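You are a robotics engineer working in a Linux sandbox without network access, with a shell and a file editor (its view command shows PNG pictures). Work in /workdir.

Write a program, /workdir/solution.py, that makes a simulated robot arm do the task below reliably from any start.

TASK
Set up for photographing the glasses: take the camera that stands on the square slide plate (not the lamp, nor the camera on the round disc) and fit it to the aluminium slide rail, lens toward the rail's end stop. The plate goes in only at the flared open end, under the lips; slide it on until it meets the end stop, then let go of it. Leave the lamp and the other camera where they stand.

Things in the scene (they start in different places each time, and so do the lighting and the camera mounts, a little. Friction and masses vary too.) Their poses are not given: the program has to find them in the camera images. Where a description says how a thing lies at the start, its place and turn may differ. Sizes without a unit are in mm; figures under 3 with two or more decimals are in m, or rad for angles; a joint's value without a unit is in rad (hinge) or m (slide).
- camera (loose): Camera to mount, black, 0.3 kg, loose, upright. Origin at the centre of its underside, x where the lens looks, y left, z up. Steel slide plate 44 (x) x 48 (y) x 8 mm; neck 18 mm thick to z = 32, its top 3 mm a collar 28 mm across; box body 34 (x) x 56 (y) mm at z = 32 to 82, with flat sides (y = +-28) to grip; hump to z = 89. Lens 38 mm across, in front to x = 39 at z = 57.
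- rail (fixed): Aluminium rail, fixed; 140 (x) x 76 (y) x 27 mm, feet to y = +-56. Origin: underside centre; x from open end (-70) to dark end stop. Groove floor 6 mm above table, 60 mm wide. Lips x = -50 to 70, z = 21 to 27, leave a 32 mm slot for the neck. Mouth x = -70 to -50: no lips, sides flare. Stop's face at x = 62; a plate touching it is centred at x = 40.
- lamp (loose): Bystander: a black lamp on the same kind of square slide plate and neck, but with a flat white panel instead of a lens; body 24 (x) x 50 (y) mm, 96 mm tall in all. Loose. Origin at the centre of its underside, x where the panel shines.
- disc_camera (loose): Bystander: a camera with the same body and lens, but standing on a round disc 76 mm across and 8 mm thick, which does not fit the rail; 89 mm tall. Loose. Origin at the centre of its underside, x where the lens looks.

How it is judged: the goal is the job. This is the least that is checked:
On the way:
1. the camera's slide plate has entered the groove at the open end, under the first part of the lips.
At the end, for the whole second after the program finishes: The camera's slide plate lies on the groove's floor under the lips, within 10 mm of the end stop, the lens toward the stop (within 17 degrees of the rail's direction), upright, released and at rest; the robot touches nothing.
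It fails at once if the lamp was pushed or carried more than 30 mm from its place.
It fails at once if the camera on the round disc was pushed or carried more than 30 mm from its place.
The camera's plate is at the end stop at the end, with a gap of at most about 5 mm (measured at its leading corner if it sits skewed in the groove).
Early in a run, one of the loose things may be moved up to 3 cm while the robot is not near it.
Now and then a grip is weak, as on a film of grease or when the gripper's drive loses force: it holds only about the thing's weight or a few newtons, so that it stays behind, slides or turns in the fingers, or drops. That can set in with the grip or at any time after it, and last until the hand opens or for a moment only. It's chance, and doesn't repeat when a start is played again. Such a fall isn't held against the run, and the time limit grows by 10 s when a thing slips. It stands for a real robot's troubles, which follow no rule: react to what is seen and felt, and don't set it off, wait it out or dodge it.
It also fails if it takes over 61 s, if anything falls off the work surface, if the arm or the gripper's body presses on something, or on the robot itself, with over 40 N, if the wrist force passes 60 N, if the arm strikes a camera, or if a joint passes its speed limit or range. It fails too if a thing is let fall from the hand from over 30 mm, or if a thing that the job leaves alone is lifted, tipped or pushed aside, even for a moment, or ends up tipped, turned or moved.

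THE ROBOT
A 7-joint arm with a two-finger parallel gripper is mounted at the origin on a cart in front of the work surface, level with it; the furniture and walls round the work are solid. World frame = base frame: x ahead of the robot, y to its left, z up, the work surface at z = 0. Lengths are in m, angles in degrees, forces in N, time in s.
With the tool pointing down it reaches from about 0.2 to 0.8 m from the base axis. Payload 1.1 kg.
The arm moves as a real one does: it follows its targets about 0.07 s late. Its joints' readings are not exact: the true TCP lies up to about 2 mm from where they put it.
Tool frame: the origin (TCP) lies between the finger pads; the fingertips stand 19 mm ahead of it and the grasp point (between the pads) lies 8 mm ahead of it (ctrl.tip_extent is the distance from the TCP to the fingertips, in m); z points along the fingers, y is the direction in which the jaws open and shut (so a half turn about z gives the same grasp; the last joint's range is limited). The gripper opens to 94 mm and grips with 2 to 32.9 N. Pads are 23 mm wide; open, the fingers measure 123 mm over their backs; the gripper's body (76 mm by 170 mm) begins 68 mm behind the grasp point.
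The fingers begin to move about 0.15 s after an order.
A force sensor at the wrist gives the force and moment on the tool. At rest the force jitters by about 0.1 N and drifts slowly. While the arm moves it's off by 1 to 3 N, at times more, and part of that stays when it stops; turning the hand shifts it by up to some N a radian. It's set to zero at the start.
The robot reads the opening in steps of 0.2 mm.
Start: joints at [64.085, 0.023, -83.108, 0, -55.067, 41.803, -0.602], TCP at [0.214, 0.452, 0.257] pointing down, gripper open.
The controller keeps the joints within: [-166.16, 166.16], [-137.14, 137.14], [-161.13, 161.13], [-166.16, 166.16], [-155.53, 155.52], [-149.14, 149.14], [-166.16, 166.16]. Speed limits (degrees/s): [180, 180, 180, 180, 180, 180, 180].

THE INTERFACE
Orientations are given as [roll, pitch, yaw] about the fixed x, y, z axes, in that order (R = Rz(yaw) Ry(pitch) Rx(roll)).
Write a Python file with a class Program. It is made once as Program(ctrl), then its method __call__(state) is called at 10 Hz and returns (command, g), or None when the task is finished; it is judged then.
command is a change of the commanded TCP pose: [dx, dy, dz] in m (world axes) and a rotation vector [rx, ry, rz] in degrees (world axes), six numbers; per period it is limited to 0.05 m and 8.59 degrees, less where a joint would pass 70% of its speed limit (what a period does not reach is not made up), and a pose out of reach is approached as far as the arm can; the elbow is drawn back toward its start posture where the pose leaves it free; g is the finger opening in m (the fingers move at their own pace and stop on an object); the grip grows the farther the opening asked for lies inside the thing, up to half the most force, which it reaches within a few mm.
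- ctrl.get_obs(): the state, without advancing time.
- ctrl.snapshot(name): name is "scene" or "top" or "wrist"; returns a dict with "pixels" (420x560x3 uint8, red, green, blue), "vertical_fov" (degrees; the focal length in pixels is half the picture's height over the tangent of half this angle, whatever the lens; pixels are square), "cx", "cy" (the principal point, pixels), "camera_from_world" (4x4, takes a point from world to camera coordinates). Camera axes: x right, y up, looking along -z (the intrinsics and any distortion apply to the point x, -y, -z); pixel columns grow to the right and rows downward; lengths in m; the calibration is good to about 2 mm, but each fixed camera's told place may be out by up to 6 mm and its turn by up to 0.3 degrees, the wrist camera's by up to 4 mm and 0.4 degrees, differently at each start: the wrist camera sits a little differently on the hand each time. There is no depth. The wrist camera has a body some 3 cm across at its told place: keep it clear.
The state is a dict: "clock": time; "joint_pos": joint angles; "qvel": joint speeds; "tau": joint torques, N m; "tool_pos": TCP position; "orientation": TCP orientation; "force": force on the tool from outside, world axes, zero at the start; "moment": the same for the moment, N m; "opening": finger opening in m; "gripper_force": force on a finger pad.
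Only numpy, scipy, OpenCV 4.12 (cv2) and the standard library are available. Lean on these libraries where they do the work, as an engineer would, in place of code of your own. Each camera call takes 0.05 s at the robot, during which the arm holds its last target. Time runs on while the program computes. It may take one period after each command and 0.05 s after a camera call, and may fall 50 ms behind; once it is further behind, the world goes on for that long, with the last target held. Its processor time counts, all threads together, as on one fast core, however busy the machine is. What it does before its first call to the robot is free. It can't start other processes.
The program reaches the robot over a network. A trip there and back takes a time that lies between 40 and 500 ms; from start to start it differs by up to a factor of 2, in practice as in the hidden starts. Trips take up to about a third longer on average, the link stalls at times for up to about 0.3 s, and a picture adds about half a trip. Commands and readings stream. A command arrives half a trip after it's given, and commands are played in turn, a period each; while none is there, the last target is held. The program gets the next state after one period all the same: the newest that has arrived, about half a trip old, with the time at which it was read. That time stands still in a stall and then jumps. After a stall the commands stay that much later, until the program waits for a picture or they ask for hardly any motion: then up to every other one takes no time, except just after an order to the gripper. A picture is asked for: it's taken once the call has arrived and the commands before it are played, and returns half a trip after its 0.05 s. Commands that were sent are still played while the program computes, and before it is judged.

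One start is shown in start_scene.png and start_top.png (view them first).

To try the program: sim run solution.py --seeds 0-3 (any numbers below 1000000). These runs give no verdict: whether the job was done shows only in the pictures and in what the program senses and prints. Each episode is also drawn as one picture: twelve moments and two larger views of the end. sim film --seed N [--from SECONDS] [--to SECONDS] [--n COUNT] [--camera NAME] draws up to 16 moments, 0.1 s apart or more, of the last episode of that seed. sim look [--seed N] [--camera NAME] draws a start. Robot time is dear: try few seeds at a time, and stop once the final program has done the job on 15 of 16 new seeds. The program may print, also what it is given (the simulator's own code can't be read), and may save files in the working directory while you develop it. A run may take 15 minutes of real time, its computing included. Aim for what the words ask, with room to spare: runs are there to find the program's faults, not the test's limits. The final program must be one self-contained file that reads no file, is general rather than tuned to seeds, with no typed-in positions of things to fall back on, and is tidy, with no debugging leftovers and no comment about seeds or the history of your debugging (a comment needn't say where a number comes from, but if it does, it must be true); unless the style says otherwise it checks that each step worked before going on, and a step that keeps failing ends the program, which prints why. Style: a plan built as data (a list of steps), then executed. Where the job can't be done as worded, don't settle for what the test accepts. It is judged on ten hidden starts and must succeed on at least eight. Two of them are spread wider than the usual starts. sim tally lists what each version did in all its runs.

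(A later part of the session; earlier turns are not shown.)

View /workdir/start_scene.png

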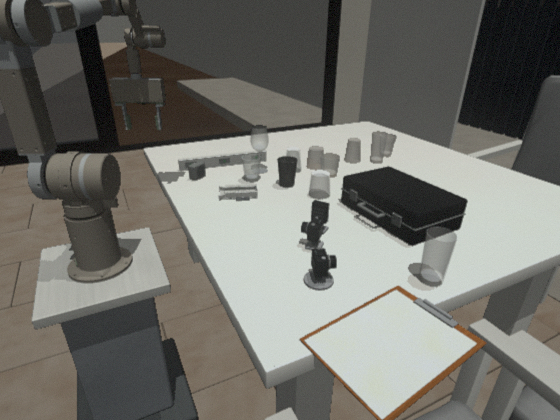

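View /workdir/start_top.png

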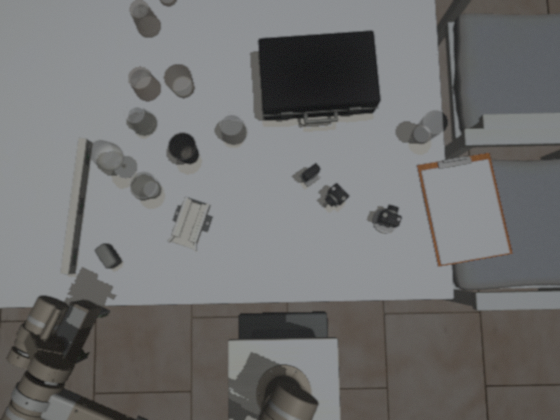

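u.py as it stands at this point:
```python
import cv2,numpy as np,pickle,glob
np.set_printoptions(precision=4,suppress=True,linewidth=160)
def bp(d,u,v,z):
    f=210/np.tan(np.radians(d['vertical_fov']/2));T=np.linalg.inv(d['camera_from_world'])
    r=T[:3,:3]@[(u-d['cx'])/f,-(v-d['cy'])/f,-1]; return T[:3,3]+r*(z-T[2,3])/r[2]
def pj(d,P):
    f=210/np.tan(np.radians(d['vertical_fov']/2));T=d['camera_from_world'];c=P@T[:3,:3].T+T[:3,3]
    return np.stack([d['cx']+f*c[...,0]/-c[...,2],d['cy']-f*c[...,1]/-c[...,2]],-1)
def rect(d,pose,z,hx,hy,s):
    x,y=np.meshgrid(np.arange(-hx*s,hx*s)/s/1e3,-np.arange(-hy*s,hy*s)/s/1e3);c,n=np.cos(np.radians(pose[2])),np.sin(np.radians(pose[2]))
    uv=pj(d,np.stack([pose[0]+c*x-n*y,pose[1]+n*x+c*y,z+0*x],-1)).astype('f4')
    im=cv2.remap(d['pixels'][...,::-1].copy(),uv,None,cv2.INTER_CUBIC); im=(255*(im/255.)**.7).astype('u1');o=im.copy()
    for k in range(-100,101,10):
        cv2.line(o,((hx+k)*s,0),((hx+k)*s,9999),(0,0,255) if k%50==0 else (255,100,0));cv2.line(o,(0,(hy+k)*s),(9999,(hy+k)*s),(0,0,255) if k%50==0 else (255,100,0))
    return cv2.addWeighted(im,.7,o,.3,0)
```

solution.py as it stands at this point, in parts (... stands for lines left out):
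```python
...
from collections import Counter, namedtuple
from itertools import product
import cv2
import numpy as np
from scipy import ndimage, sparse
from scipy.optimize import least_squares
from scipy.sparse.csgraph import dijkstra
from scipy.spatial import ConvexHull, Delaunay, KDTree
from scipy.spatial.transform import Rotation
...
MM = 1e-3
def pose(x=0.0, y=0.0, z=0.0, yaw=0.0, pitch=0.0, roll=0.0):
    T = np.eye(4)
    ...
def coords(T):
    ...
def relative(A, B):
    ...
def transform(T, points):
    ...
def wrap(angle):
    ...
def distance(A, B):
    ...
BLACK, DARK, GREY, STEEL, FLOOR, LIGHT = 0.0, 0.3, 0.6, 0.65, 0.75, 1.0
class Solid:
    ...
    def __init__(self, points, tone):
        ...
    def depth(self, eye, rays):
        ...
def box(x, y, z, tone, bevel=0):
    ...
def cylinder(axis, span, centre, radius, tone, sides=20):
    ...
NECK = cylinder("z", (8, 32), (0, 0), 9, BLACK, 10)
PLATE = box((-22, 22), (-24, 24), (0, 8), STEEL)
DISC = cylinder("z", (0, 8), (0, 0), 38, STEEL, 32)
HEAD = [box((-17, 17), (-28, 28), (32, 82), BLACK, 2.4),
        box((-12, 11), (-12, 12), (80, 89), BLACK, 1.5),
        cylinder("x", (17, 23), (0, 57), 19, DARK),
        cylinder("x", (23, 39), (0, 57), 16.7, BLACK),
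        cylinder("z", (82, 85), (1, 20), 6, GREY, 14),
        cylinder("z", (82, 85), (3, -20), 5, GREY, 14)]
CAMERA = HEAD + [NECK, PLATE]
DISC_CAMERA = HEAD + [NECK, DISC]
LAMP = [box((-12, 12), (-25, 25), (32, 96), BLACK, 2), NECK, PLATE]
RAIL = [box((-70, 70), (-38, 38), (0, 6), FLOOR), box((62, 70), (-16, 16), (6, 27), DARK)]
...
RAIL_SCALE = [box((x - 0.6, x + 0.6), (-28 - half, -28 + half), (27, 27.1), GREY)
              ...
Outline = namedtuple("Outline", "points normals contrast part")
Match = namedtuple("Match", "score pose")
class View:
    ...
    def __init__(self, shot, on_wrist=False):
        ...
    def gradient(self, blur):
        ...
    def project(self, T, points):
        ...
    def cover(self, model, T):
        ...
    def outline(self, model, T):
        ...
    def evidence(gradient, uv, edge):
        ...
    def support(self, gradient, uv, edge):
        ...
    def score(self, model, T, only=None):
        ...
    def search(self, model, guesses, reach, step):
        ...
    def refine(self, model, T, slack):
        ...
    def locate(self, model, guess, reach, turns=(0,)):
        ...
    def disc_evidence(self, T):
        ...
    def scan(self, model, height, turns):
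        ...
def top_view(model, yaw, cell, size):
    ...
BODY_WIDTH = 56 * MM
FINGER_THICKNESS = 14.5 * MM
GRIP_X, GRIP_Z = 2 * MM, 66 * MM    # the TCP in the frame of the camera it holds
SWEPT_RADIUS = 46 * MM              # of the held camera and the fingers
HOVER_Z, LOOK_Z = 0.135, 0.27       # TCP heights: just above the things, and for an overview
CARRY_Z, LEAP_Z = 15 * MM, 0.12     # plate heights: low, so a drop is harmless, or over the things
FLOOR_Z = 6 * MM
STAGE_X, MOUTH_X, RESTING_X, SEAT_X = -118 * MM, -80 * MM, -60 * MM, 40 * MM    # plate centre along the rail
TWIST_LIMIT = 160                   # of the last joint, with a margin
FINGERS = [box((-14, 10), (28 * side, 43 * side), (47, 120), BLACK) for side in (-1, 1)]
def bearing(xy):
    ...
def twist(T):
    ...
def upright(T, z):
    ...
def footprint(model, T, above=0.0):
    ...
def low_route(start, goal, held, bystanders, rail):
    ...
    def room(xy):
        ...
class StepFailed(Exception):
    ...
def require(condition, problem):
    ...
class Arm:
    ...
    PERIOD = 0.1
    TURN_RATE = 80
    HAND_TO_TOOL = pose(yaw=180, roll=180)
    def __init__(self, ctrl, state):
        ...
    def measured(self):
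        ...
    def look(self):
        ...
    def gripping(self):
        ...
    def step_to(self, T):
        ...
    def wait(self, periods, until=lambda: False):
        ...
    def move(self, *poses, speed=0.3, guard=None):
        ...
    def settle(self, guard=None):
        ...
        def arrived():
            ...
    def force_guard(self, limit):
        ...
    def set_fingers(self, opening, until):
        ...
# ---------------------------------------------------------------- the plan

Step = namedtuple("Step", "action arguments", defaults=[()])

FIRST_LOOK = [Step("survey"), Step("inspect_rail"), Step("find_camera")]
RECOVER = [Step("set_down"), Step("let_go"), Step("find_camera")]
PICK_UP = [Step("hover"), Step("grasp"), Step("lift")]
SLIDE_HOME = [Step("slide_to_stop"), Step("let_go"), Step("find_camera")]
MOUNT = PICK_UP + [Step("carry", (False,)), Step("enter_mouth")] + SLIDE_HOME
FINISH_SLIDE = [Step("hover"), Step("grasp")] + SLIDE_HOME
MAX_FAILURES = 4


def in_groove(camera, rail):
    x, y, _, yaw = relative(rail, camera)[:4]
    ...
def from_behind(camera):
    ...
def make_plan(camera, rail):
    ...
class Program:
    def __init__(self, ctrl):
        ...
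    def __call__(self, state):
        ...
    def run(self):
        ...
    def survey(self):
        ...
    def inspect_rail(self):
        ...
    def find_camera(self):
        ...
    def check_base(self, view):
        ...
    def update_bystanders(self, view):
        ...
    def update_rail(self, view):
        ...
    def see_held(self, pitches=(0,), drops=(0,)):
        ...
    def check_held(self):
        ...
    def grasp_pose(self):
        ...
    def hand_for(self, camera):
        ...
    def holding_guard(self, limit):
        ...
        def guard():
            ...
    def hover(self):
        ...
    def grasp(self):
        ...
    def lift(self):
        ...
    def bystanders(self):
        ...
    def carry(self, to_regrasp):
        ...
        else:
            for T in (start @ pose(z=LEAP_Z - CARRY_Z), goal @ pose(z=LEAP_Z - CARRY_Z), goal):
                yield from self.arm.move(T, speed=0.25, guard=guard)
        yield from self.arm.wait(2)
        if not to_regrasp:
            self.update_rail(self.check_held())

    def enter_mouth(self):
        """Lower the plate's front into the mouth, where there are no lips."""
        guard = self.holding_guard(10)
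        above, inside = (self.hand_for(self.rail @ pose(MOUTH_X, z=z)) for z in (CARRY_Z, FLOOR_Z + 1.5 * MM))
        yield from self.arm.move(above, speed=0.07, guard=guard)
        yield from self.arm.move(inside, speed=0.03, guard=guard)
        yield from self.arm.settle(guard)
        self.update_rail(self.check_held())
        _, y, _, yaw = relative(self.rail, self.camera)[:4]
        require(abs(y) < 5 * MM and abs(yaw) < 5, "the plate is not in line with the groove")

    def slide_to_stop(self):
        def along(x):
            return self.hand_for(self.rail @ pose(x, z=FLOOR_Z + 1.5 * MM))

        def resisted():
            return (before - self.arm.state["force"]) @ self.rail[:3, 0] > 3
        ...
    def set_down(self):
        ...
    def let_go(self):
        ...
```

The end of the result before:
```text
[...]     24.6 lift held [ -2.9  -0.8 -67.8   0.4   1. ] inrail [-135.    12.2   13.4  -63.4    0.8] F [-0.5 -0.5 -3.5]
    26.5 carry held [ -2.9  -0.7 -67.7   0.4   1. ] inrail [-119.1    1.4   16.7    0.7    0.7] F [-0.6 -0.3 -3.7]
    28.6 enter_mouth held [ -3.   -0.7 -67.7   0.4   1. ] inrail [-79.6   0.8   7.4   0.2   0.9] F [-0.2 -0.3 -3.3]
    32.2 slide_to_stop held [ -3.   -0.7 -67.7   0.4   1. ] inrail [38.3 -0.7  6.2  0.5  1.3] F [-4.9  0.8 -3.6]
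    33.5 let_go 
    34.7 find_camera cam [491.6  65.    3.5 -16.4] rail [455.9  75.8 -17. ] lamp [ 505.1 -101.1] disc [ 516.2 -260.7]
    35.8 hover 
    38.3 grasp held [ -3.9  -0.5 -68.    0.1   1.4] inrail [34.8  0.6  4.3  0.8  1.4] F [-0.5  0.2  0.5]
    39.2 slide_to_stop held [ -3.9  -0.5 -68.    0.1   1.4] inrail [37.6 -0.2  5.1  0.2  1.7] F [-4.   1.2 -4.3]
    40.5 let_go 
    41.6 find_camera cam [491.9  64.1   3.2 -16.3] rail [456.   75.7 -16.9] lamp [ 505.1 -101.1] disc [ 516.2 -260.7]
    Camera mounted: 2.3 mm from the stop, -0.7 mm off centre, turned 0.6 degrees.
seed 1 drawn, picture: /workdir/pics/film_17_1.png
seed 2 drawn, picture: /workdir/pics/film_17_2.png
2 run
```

View /workdir/pics/film_17_2.png

```bash
cd /workdir; cat > rd.py <<'E'
from u import *
from solution import *
import sys
np.set_printoptions(precision=1,suppress=True,linewidth=170)
def load(n):
    f=open(glob.glob(f'data/run_*{n}.pkl')[0],'rb');L=[]
    while True:
        try:L.append(pickle.load(f))
        except EOFError:return L
def C(T): return coords(T)*[1e3,1e3,1e3,1,1,1]
def trace(n,steps):
    for r in load(n):
        if r[0]=='st' and r[1] in steps:
            _,cur,st,tg,rail,o=r;i=np.linalg.inv(rail)
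            print(cur[:5],round(st['clock'],1),C(i@tg)[:3],transform(i,st['tool_pos'])*1e3,'F',i[:3,:3]@st['force'],round(st['opening']*1e3,1),round(st['gripper_force'],1))
def draw(shot,view,items,s=2):
    im=cv2.resize((255*(shot['pixels'][...,::-1]/255.)**.7).astype('u1'),None,fx=s,fy=s,interpolation=cv2.INTER_CUBIC)
    for m,T,c in items:
        for p in view.project(T,view.outline(m,T).points): cv2.circle(im,tuple(((p+.5)*s-.5).round().astype(int).tolist()),1 if s>1 else 0,c,-1)
    return im
def sheet(n,s=1,sel=None):
    S=[r for r in load(n) if r[0]=='shot' and r[1]=='wrist'][1:];out=[]
    for k,r in enumerate(S):
        if sel and k not in sel: continue
        e=S[min(k+1,len(S)-1)][4];v=View(r[2],True)
        im=draw(r[2],v,[(CAMERA,e['camera'],(0,0,255)),(RAIL,e['rail'],(0,255,0)),(LAMP,e['lamp'],(255,0,0)),(DISC_CAMERA,e['disc'],(255,0,255))],s)
        cv2.putText(im,f"{k} {r[3]} {r[5]['clock']:.1f}",(5,20),0,.6,(0,255,255),2);out.append(im)
    w=4 if s==1 else 2
    while len(out)%w: out.append(out[0]*0)
    cv2.imwrite('m.png',np.vstack([np.hstack(out[i:i+w]) for i in range(0,len(out),w)]))
E
python3 -c "
from rd import *
trace('4285',['enter_mouth','slide_to_stop','let_go']);sheet('5545')"
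```

View /workdir/m.png

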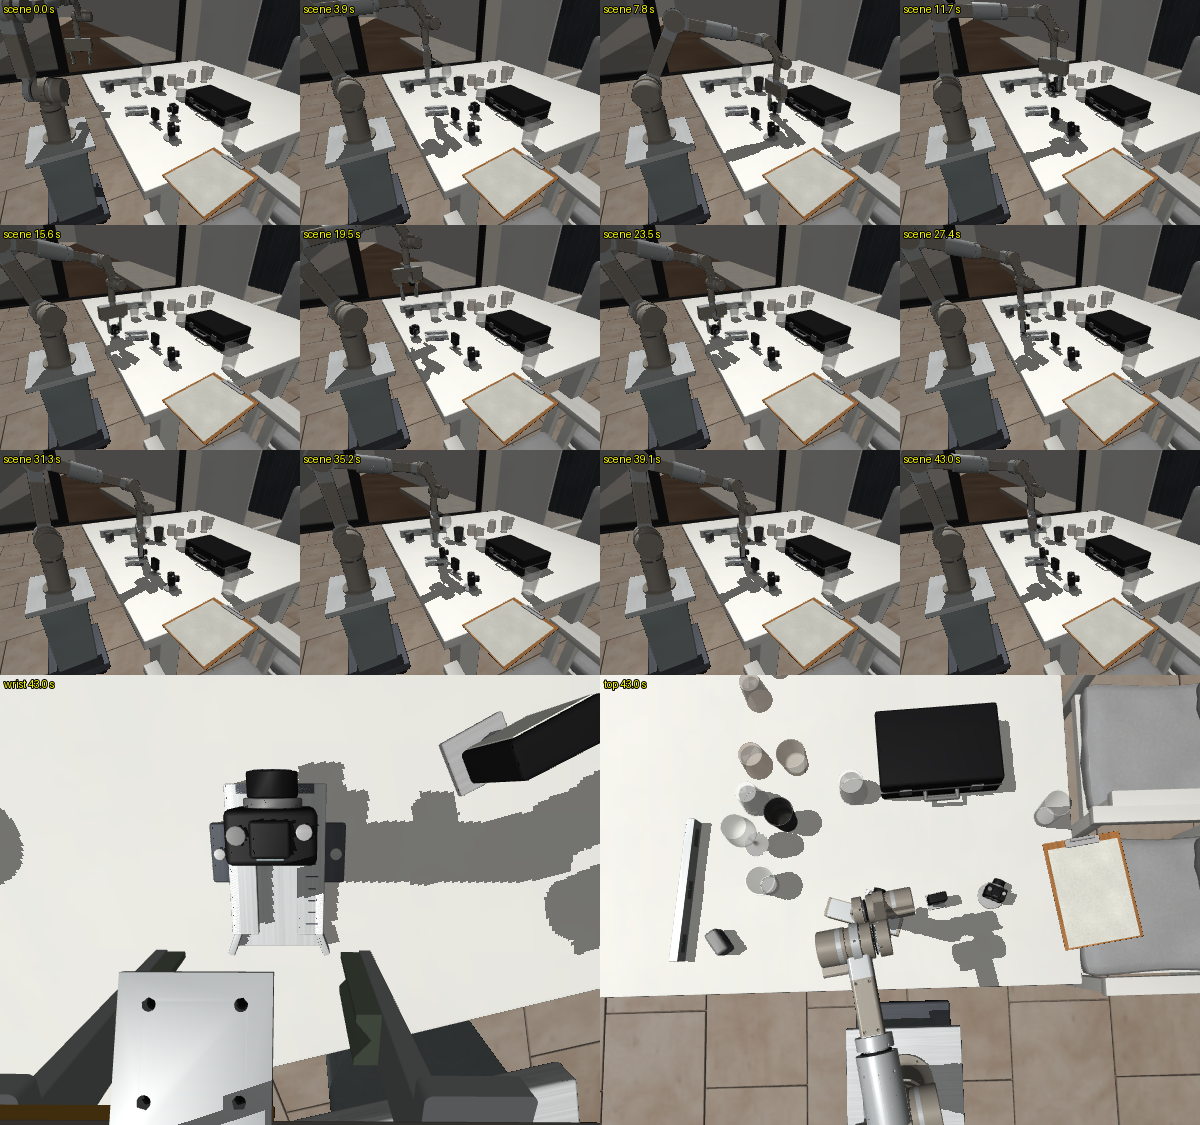

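```text
enter 14.8 [-113.6   -2.9   81.1] [-118.5   -2.6   87.6] F [ 0.1 -0.5 -2.7] 56.0 16.4
enter 15.3 [-109.3   -2.9   81.1] [-115.2   -2.6   82.8] F [-0.2  0.4 -2.6] 56.0 16.4
enter 15.4 [-102.8   -2.9   81.1] [-115.2   -2.7   82.5] F [-0.3 -0.2 -2.6] 56.0 16.4
enter 15.5 [-96.3  -2.8  81.1] [-115.1   -2.7   82. ] F [-0.6 -0.  -2.8] 56.0 16.4
enter 15.6 [-89.8  -2.8  81.2] [-113.1   -2.8   81.3] F [-1.   0.4 -2.9] 56.0 16.4
enter 15.7 [-83.2  -2.7  81.2] [-107.7   -2.8   81.6] F [-0.5  0.9 -2.8] 56.0 16.4
enter 15.8 [-78.9  -2.7  81.2] [-101.1   -2.8   81.8] F [ 0.5  0.8 -3.8] 56.0 16.4
enter 15.9 [-76.7  -2.7  81.2] [-95.1  -2.7  81.7] F [-0.8  0.5 -2.6] 56.0 16.4
enter 16.0 [-76.7  -2.7  80.4] [-88.5  -2.5  81.7] F [-0.7 -0.  -1.8] 56.0 16.4
enter 16.1 [-76.7  -2.7  78.7] [-82.   -2.5  81.8] F [-0.7  0.1 -3.2] 56.0 16.4
enter 16.2 [-76.7  -2.7  76.2] [-77.7  -2.4  81.7] F [-0.   0.8 -2.3] 56.0 16.4
enter 16.3 [-76.7  -2.7  74.5] [-76.   -2.4  81.7] F [ 0.4  0.4 -2.4] 56.0 16.4
enter 16.4 [-76.7  -2.7  73.7] [-76.   -2.4  81.4] F [-0.3  0.2 -2.1] 56.0 16.4
enter 16.5 [-76.7  -2.7  73.7] [-75.6  -2.6  80.8] F [-0.6  0.6 -2.6] 56.0 16.4
enter 16.6 [-76.7  -2.7  73.7] [-74.5  -3.1  79.5] F [ 0.1  0.4 -2.6] 56.0 16.4
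enter 16.7 [-76.7  -2.7  73.7] [-73.9  -3.5  78.4] F [-0.2  0.2 -2. ] 56.0 16.4
enter 16.8 [-76.7  -2.7  73.7] [-74.6  -3.1  76.6] F [-0.2  0.1 -2.6] 56.0 16.4
slide 16.9 [-75.7  -2.3  73.7] [-75.3  -2.4  75.6] F [-0.2  0.4 -2.6] 56.0 16.4
slide 17.4 [-73.9  -2.4  73.7] [-75.9  -2.   74.6] F [-0.2  0.3 -2.6] 56.0 16.4
slide 17.5 [-71.   -2.4  73.7] [-75.9  -2.   74.6] F [-0.1  0.2 -2.3] 56.0 16.4
slide 17.6 [-68.2  -2.5  73.7] [-75.9  -2.   74.6] F [-0.1  0.4 -2.1] 56.0 16.4
slide 17.6 [-65.4  -2.5  73.7] [-76.3  -1.8  72.9] F [-0.6  0.3 -2.4] 56.0 16.4
slide 17.8 [-62.5  -2.6  73.7] [-75.6  -1.9  72.2] F [-0.8  0.8  0.6] 56.0 16.4
slide 17.9 [-59.7  -2.6  73.7] [-72.3  -2.   72.2] F [ 0.7 -0.2 -0.5] 56.0 16.4
slide 17.9 [-57.8  -2.6  73.7] [-69.2  -1.9  72.2] F [-0.1  0.4 -2.8] 56.0 16.4
slide 18.0 [-56.8  -2.7  73.7] [-66.1  -1.9  72.6] F [ 0.2  0.6 -2.7] 56.0 16.4
slide 18.1 [-54.9  -2.7  73.7] [-62.3  -2.1  73.4] F [ 0.1 -0.  -2.4] 56.0 16.4
slide 18.3 [-51.1  -2.7  73.7] [-59.   -2.3  73.9] F [ 0.4 -0.3 -2.1] 56.0 16.4
slide 18.4 [-45.3  -2.7  73.7] [-57.2  -2.3  74.1] F [-0.2 -0.  -2.3] 56.0 16.4
slide 18.5 [-39.6  -2.7  73.7] [-56.1  -2.3  74.3] F [-0.7  0.1 -2.3] 56.0 16.4
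slide 18.6 [-33.8  -2.7  73.7] [-53.9  -2.4  74.5] F [-0.9  0.2 -2.3] 56.0 16.4
slide 18.6 [-28.1  -2.7  73.7] [-50.1  -2.5  74.7] F [-0.3  0.1 -2.7] 56.0 16.4
slide 18.8 [-22.3  -2.7  73.7] [-43.6  -2.6  74.6] F [-0. -0. -2.] 56.0 16.4
slide 18.9 [-16.6  -2.7  73.7] [-38.   -2.5  74.4] F [-0.1  0.2 -1.9] 56.0 16.4
slide 19.0 [-10.8  -2.7  73.7] [-32.6  -2.4  74.3] F [-0.2 -0.1 -2.6] 56.0 16.4
slide 19.1 [-5.1 -2.7 73.7] [-27.3  -2.4  74.4] F [-0.2  0.3 -2.9] 56.0 16.4
slide 19.1 [ 0.7 -2.7 73.7] [-22.   -2.4  74.4] F [-0.9 -0.4 -2.8] 56.0 16.4
slide 19.2 [ 6.4 -2.7 73.7] [-15.8  -2.4  74.5] F [ 0.2 -0.6 -2. ] 56.0 16.4
slide 19.4 [12.2 -2.7 73.7] [-9.6 -2.4 74.5] F [ 0.1 -0.2 -2.9] 56.0 16.4
slide 19.4 [17.9 -2.7 73.7] [-4.8 -2.4 74.5] F [-0.3 -0.4 -2.4] 56.0 16.4
slide 19.6 [23.7 -2.7 73.7] [ 1.5 -2.4 74.5] F [-0.3 -0.1 -2.9] 56.0 16.4
slide 19.6 [29.4 -2.7 73.7] [ 6.7 -2.4 74.5] F [-1.3  0.4 -2. ] 56.0 16.4
slide 19.8 [33.2 -2.7 73.7] [13.5 -2.4 74.5] F [-0.2 -0.5 -2.3] 56.0 16.4
slide 19.9 [35.2 -2.7 73.7] [18.7 -2.4 74.5] F [-0.4 -0.1 -2.9] 56.0 16.4
slide 20.0 [35.8 -2.7 73.7] [24.9 -2.4 74.5] F [ 0.   0.3 -2.2] 56.0 16.4
slide 20.1 [37.  -2.7 73.7] [30.1 -2.4 74.4] F [-0.3  0.6 -2.6] 56.0 16.4
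slide 20.1 [38.8 -2.7 73.7] [34.  -2.3 74.2] F [ 0.   0.6 -2.3] 56.0 16.4
slide 20.3 [40.6 -2.7 73.7] [35.8 -2.3 74.2] F [ 0.1  0.2 -2.6] 56.0 16.4
slide 20.4 [42.4 -2.7 73.7] [36.3 -2.3 74.5] F [-0.3  0.1 -2.8] 56.0 16.4
slide 20.5 [43.6 -2.7 73.7] [37.6 -2.4 74.8] F [ 0.1 -0.2 -3.2] 56.0 16.4
slide 20.6 [44.2 -2.7 73.7] [39.3 -2.5 74.9] F [-0.2 -0.2 -2.3] 56.0 16.4
slide 20.6 [44.2 -2.7 73.7] [41.1 -2.4 74.6] F [-0.7 -0.4 -2.1] 56.0 16.4
slide 20.8 [44.2 -2.7 73.7] [41.4 -2.  73.9] F [-3.5 -0.2 -1.8] 56.0 16.4
slide 20.9 [44.2 -2.7 73.7] [41.8 -2.2 73.4] F [-4.9  0.  -1.9] 55.8 16.4
let_g 20.9 [44.2 -2.7 73.7] [42.6 -2.3 73.5] F [-5.   0.4 -2.1] 55.8 16.4
let_g 21.1 [44.2 -2.7 73.7] [43.1 -2.4 73.6] F [-5.   0.6 -1.9] 55.8 16.4
let_g 21.1 [44.2 -2.7 73.7] [43.4 -2.5 73.7] F [-4.9  0.5 -2.4] 55.8 16.4
let_g 21.3 [44.2 -2.7 73.7] [43.8 -2.5 73.8] F [-4.7  0.6 -2.3] 55.8 16.4
let_g 21.4 [44.2 -2.7 73.7] [44.6 -2.8 74. ] F [ 0.7 -0.1 -0.7] 56.6 0.0
let_g 21.4 [44.2 -2.7 77.3] [47.2 -3.6 75.7] F [-0.2  0.   0.4] 70.7 0.0
let_g 21.6 [44.2 -2.7 84.4] [47.2 -3.6 75.7] F [-0.1  0.3  0.3] 75.4 0.0
let_g 21.6 [44.2 -2.7 95.1] [47.2 -3.6 75.7] F [-0.1  0.2  0.2] 75.8 0.0
let_g 21.8 [ 44.2  -2.7 109.3] [47.2 -3.6 75.7] F [-0.1  0.1  0.2] 76.0 0.0
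let_g 21.9 [ 44.2  -2.7 123.6] [45.1 -2.6 75.6] F [-0.5  0.3  0.4] 76.0 0.0
let_g 21.9 [ 44.2  -2.7 134.3] [43.5 -1.9 80. ] F [-0.1  0.1 -1.2] 76.0 0.0
let_g 22.1 [ 44.2  -2.7 141.4] [44.  -2.1 93.9] F [ 0.3 -1.1 -0.3] 76.0 0.0
let_g 22.2 [ 44.2  -2.7 145. ] [ 44.8  -2.5 110.7] F [ 0.7  0.  -0.3] 76.0 0.0
```

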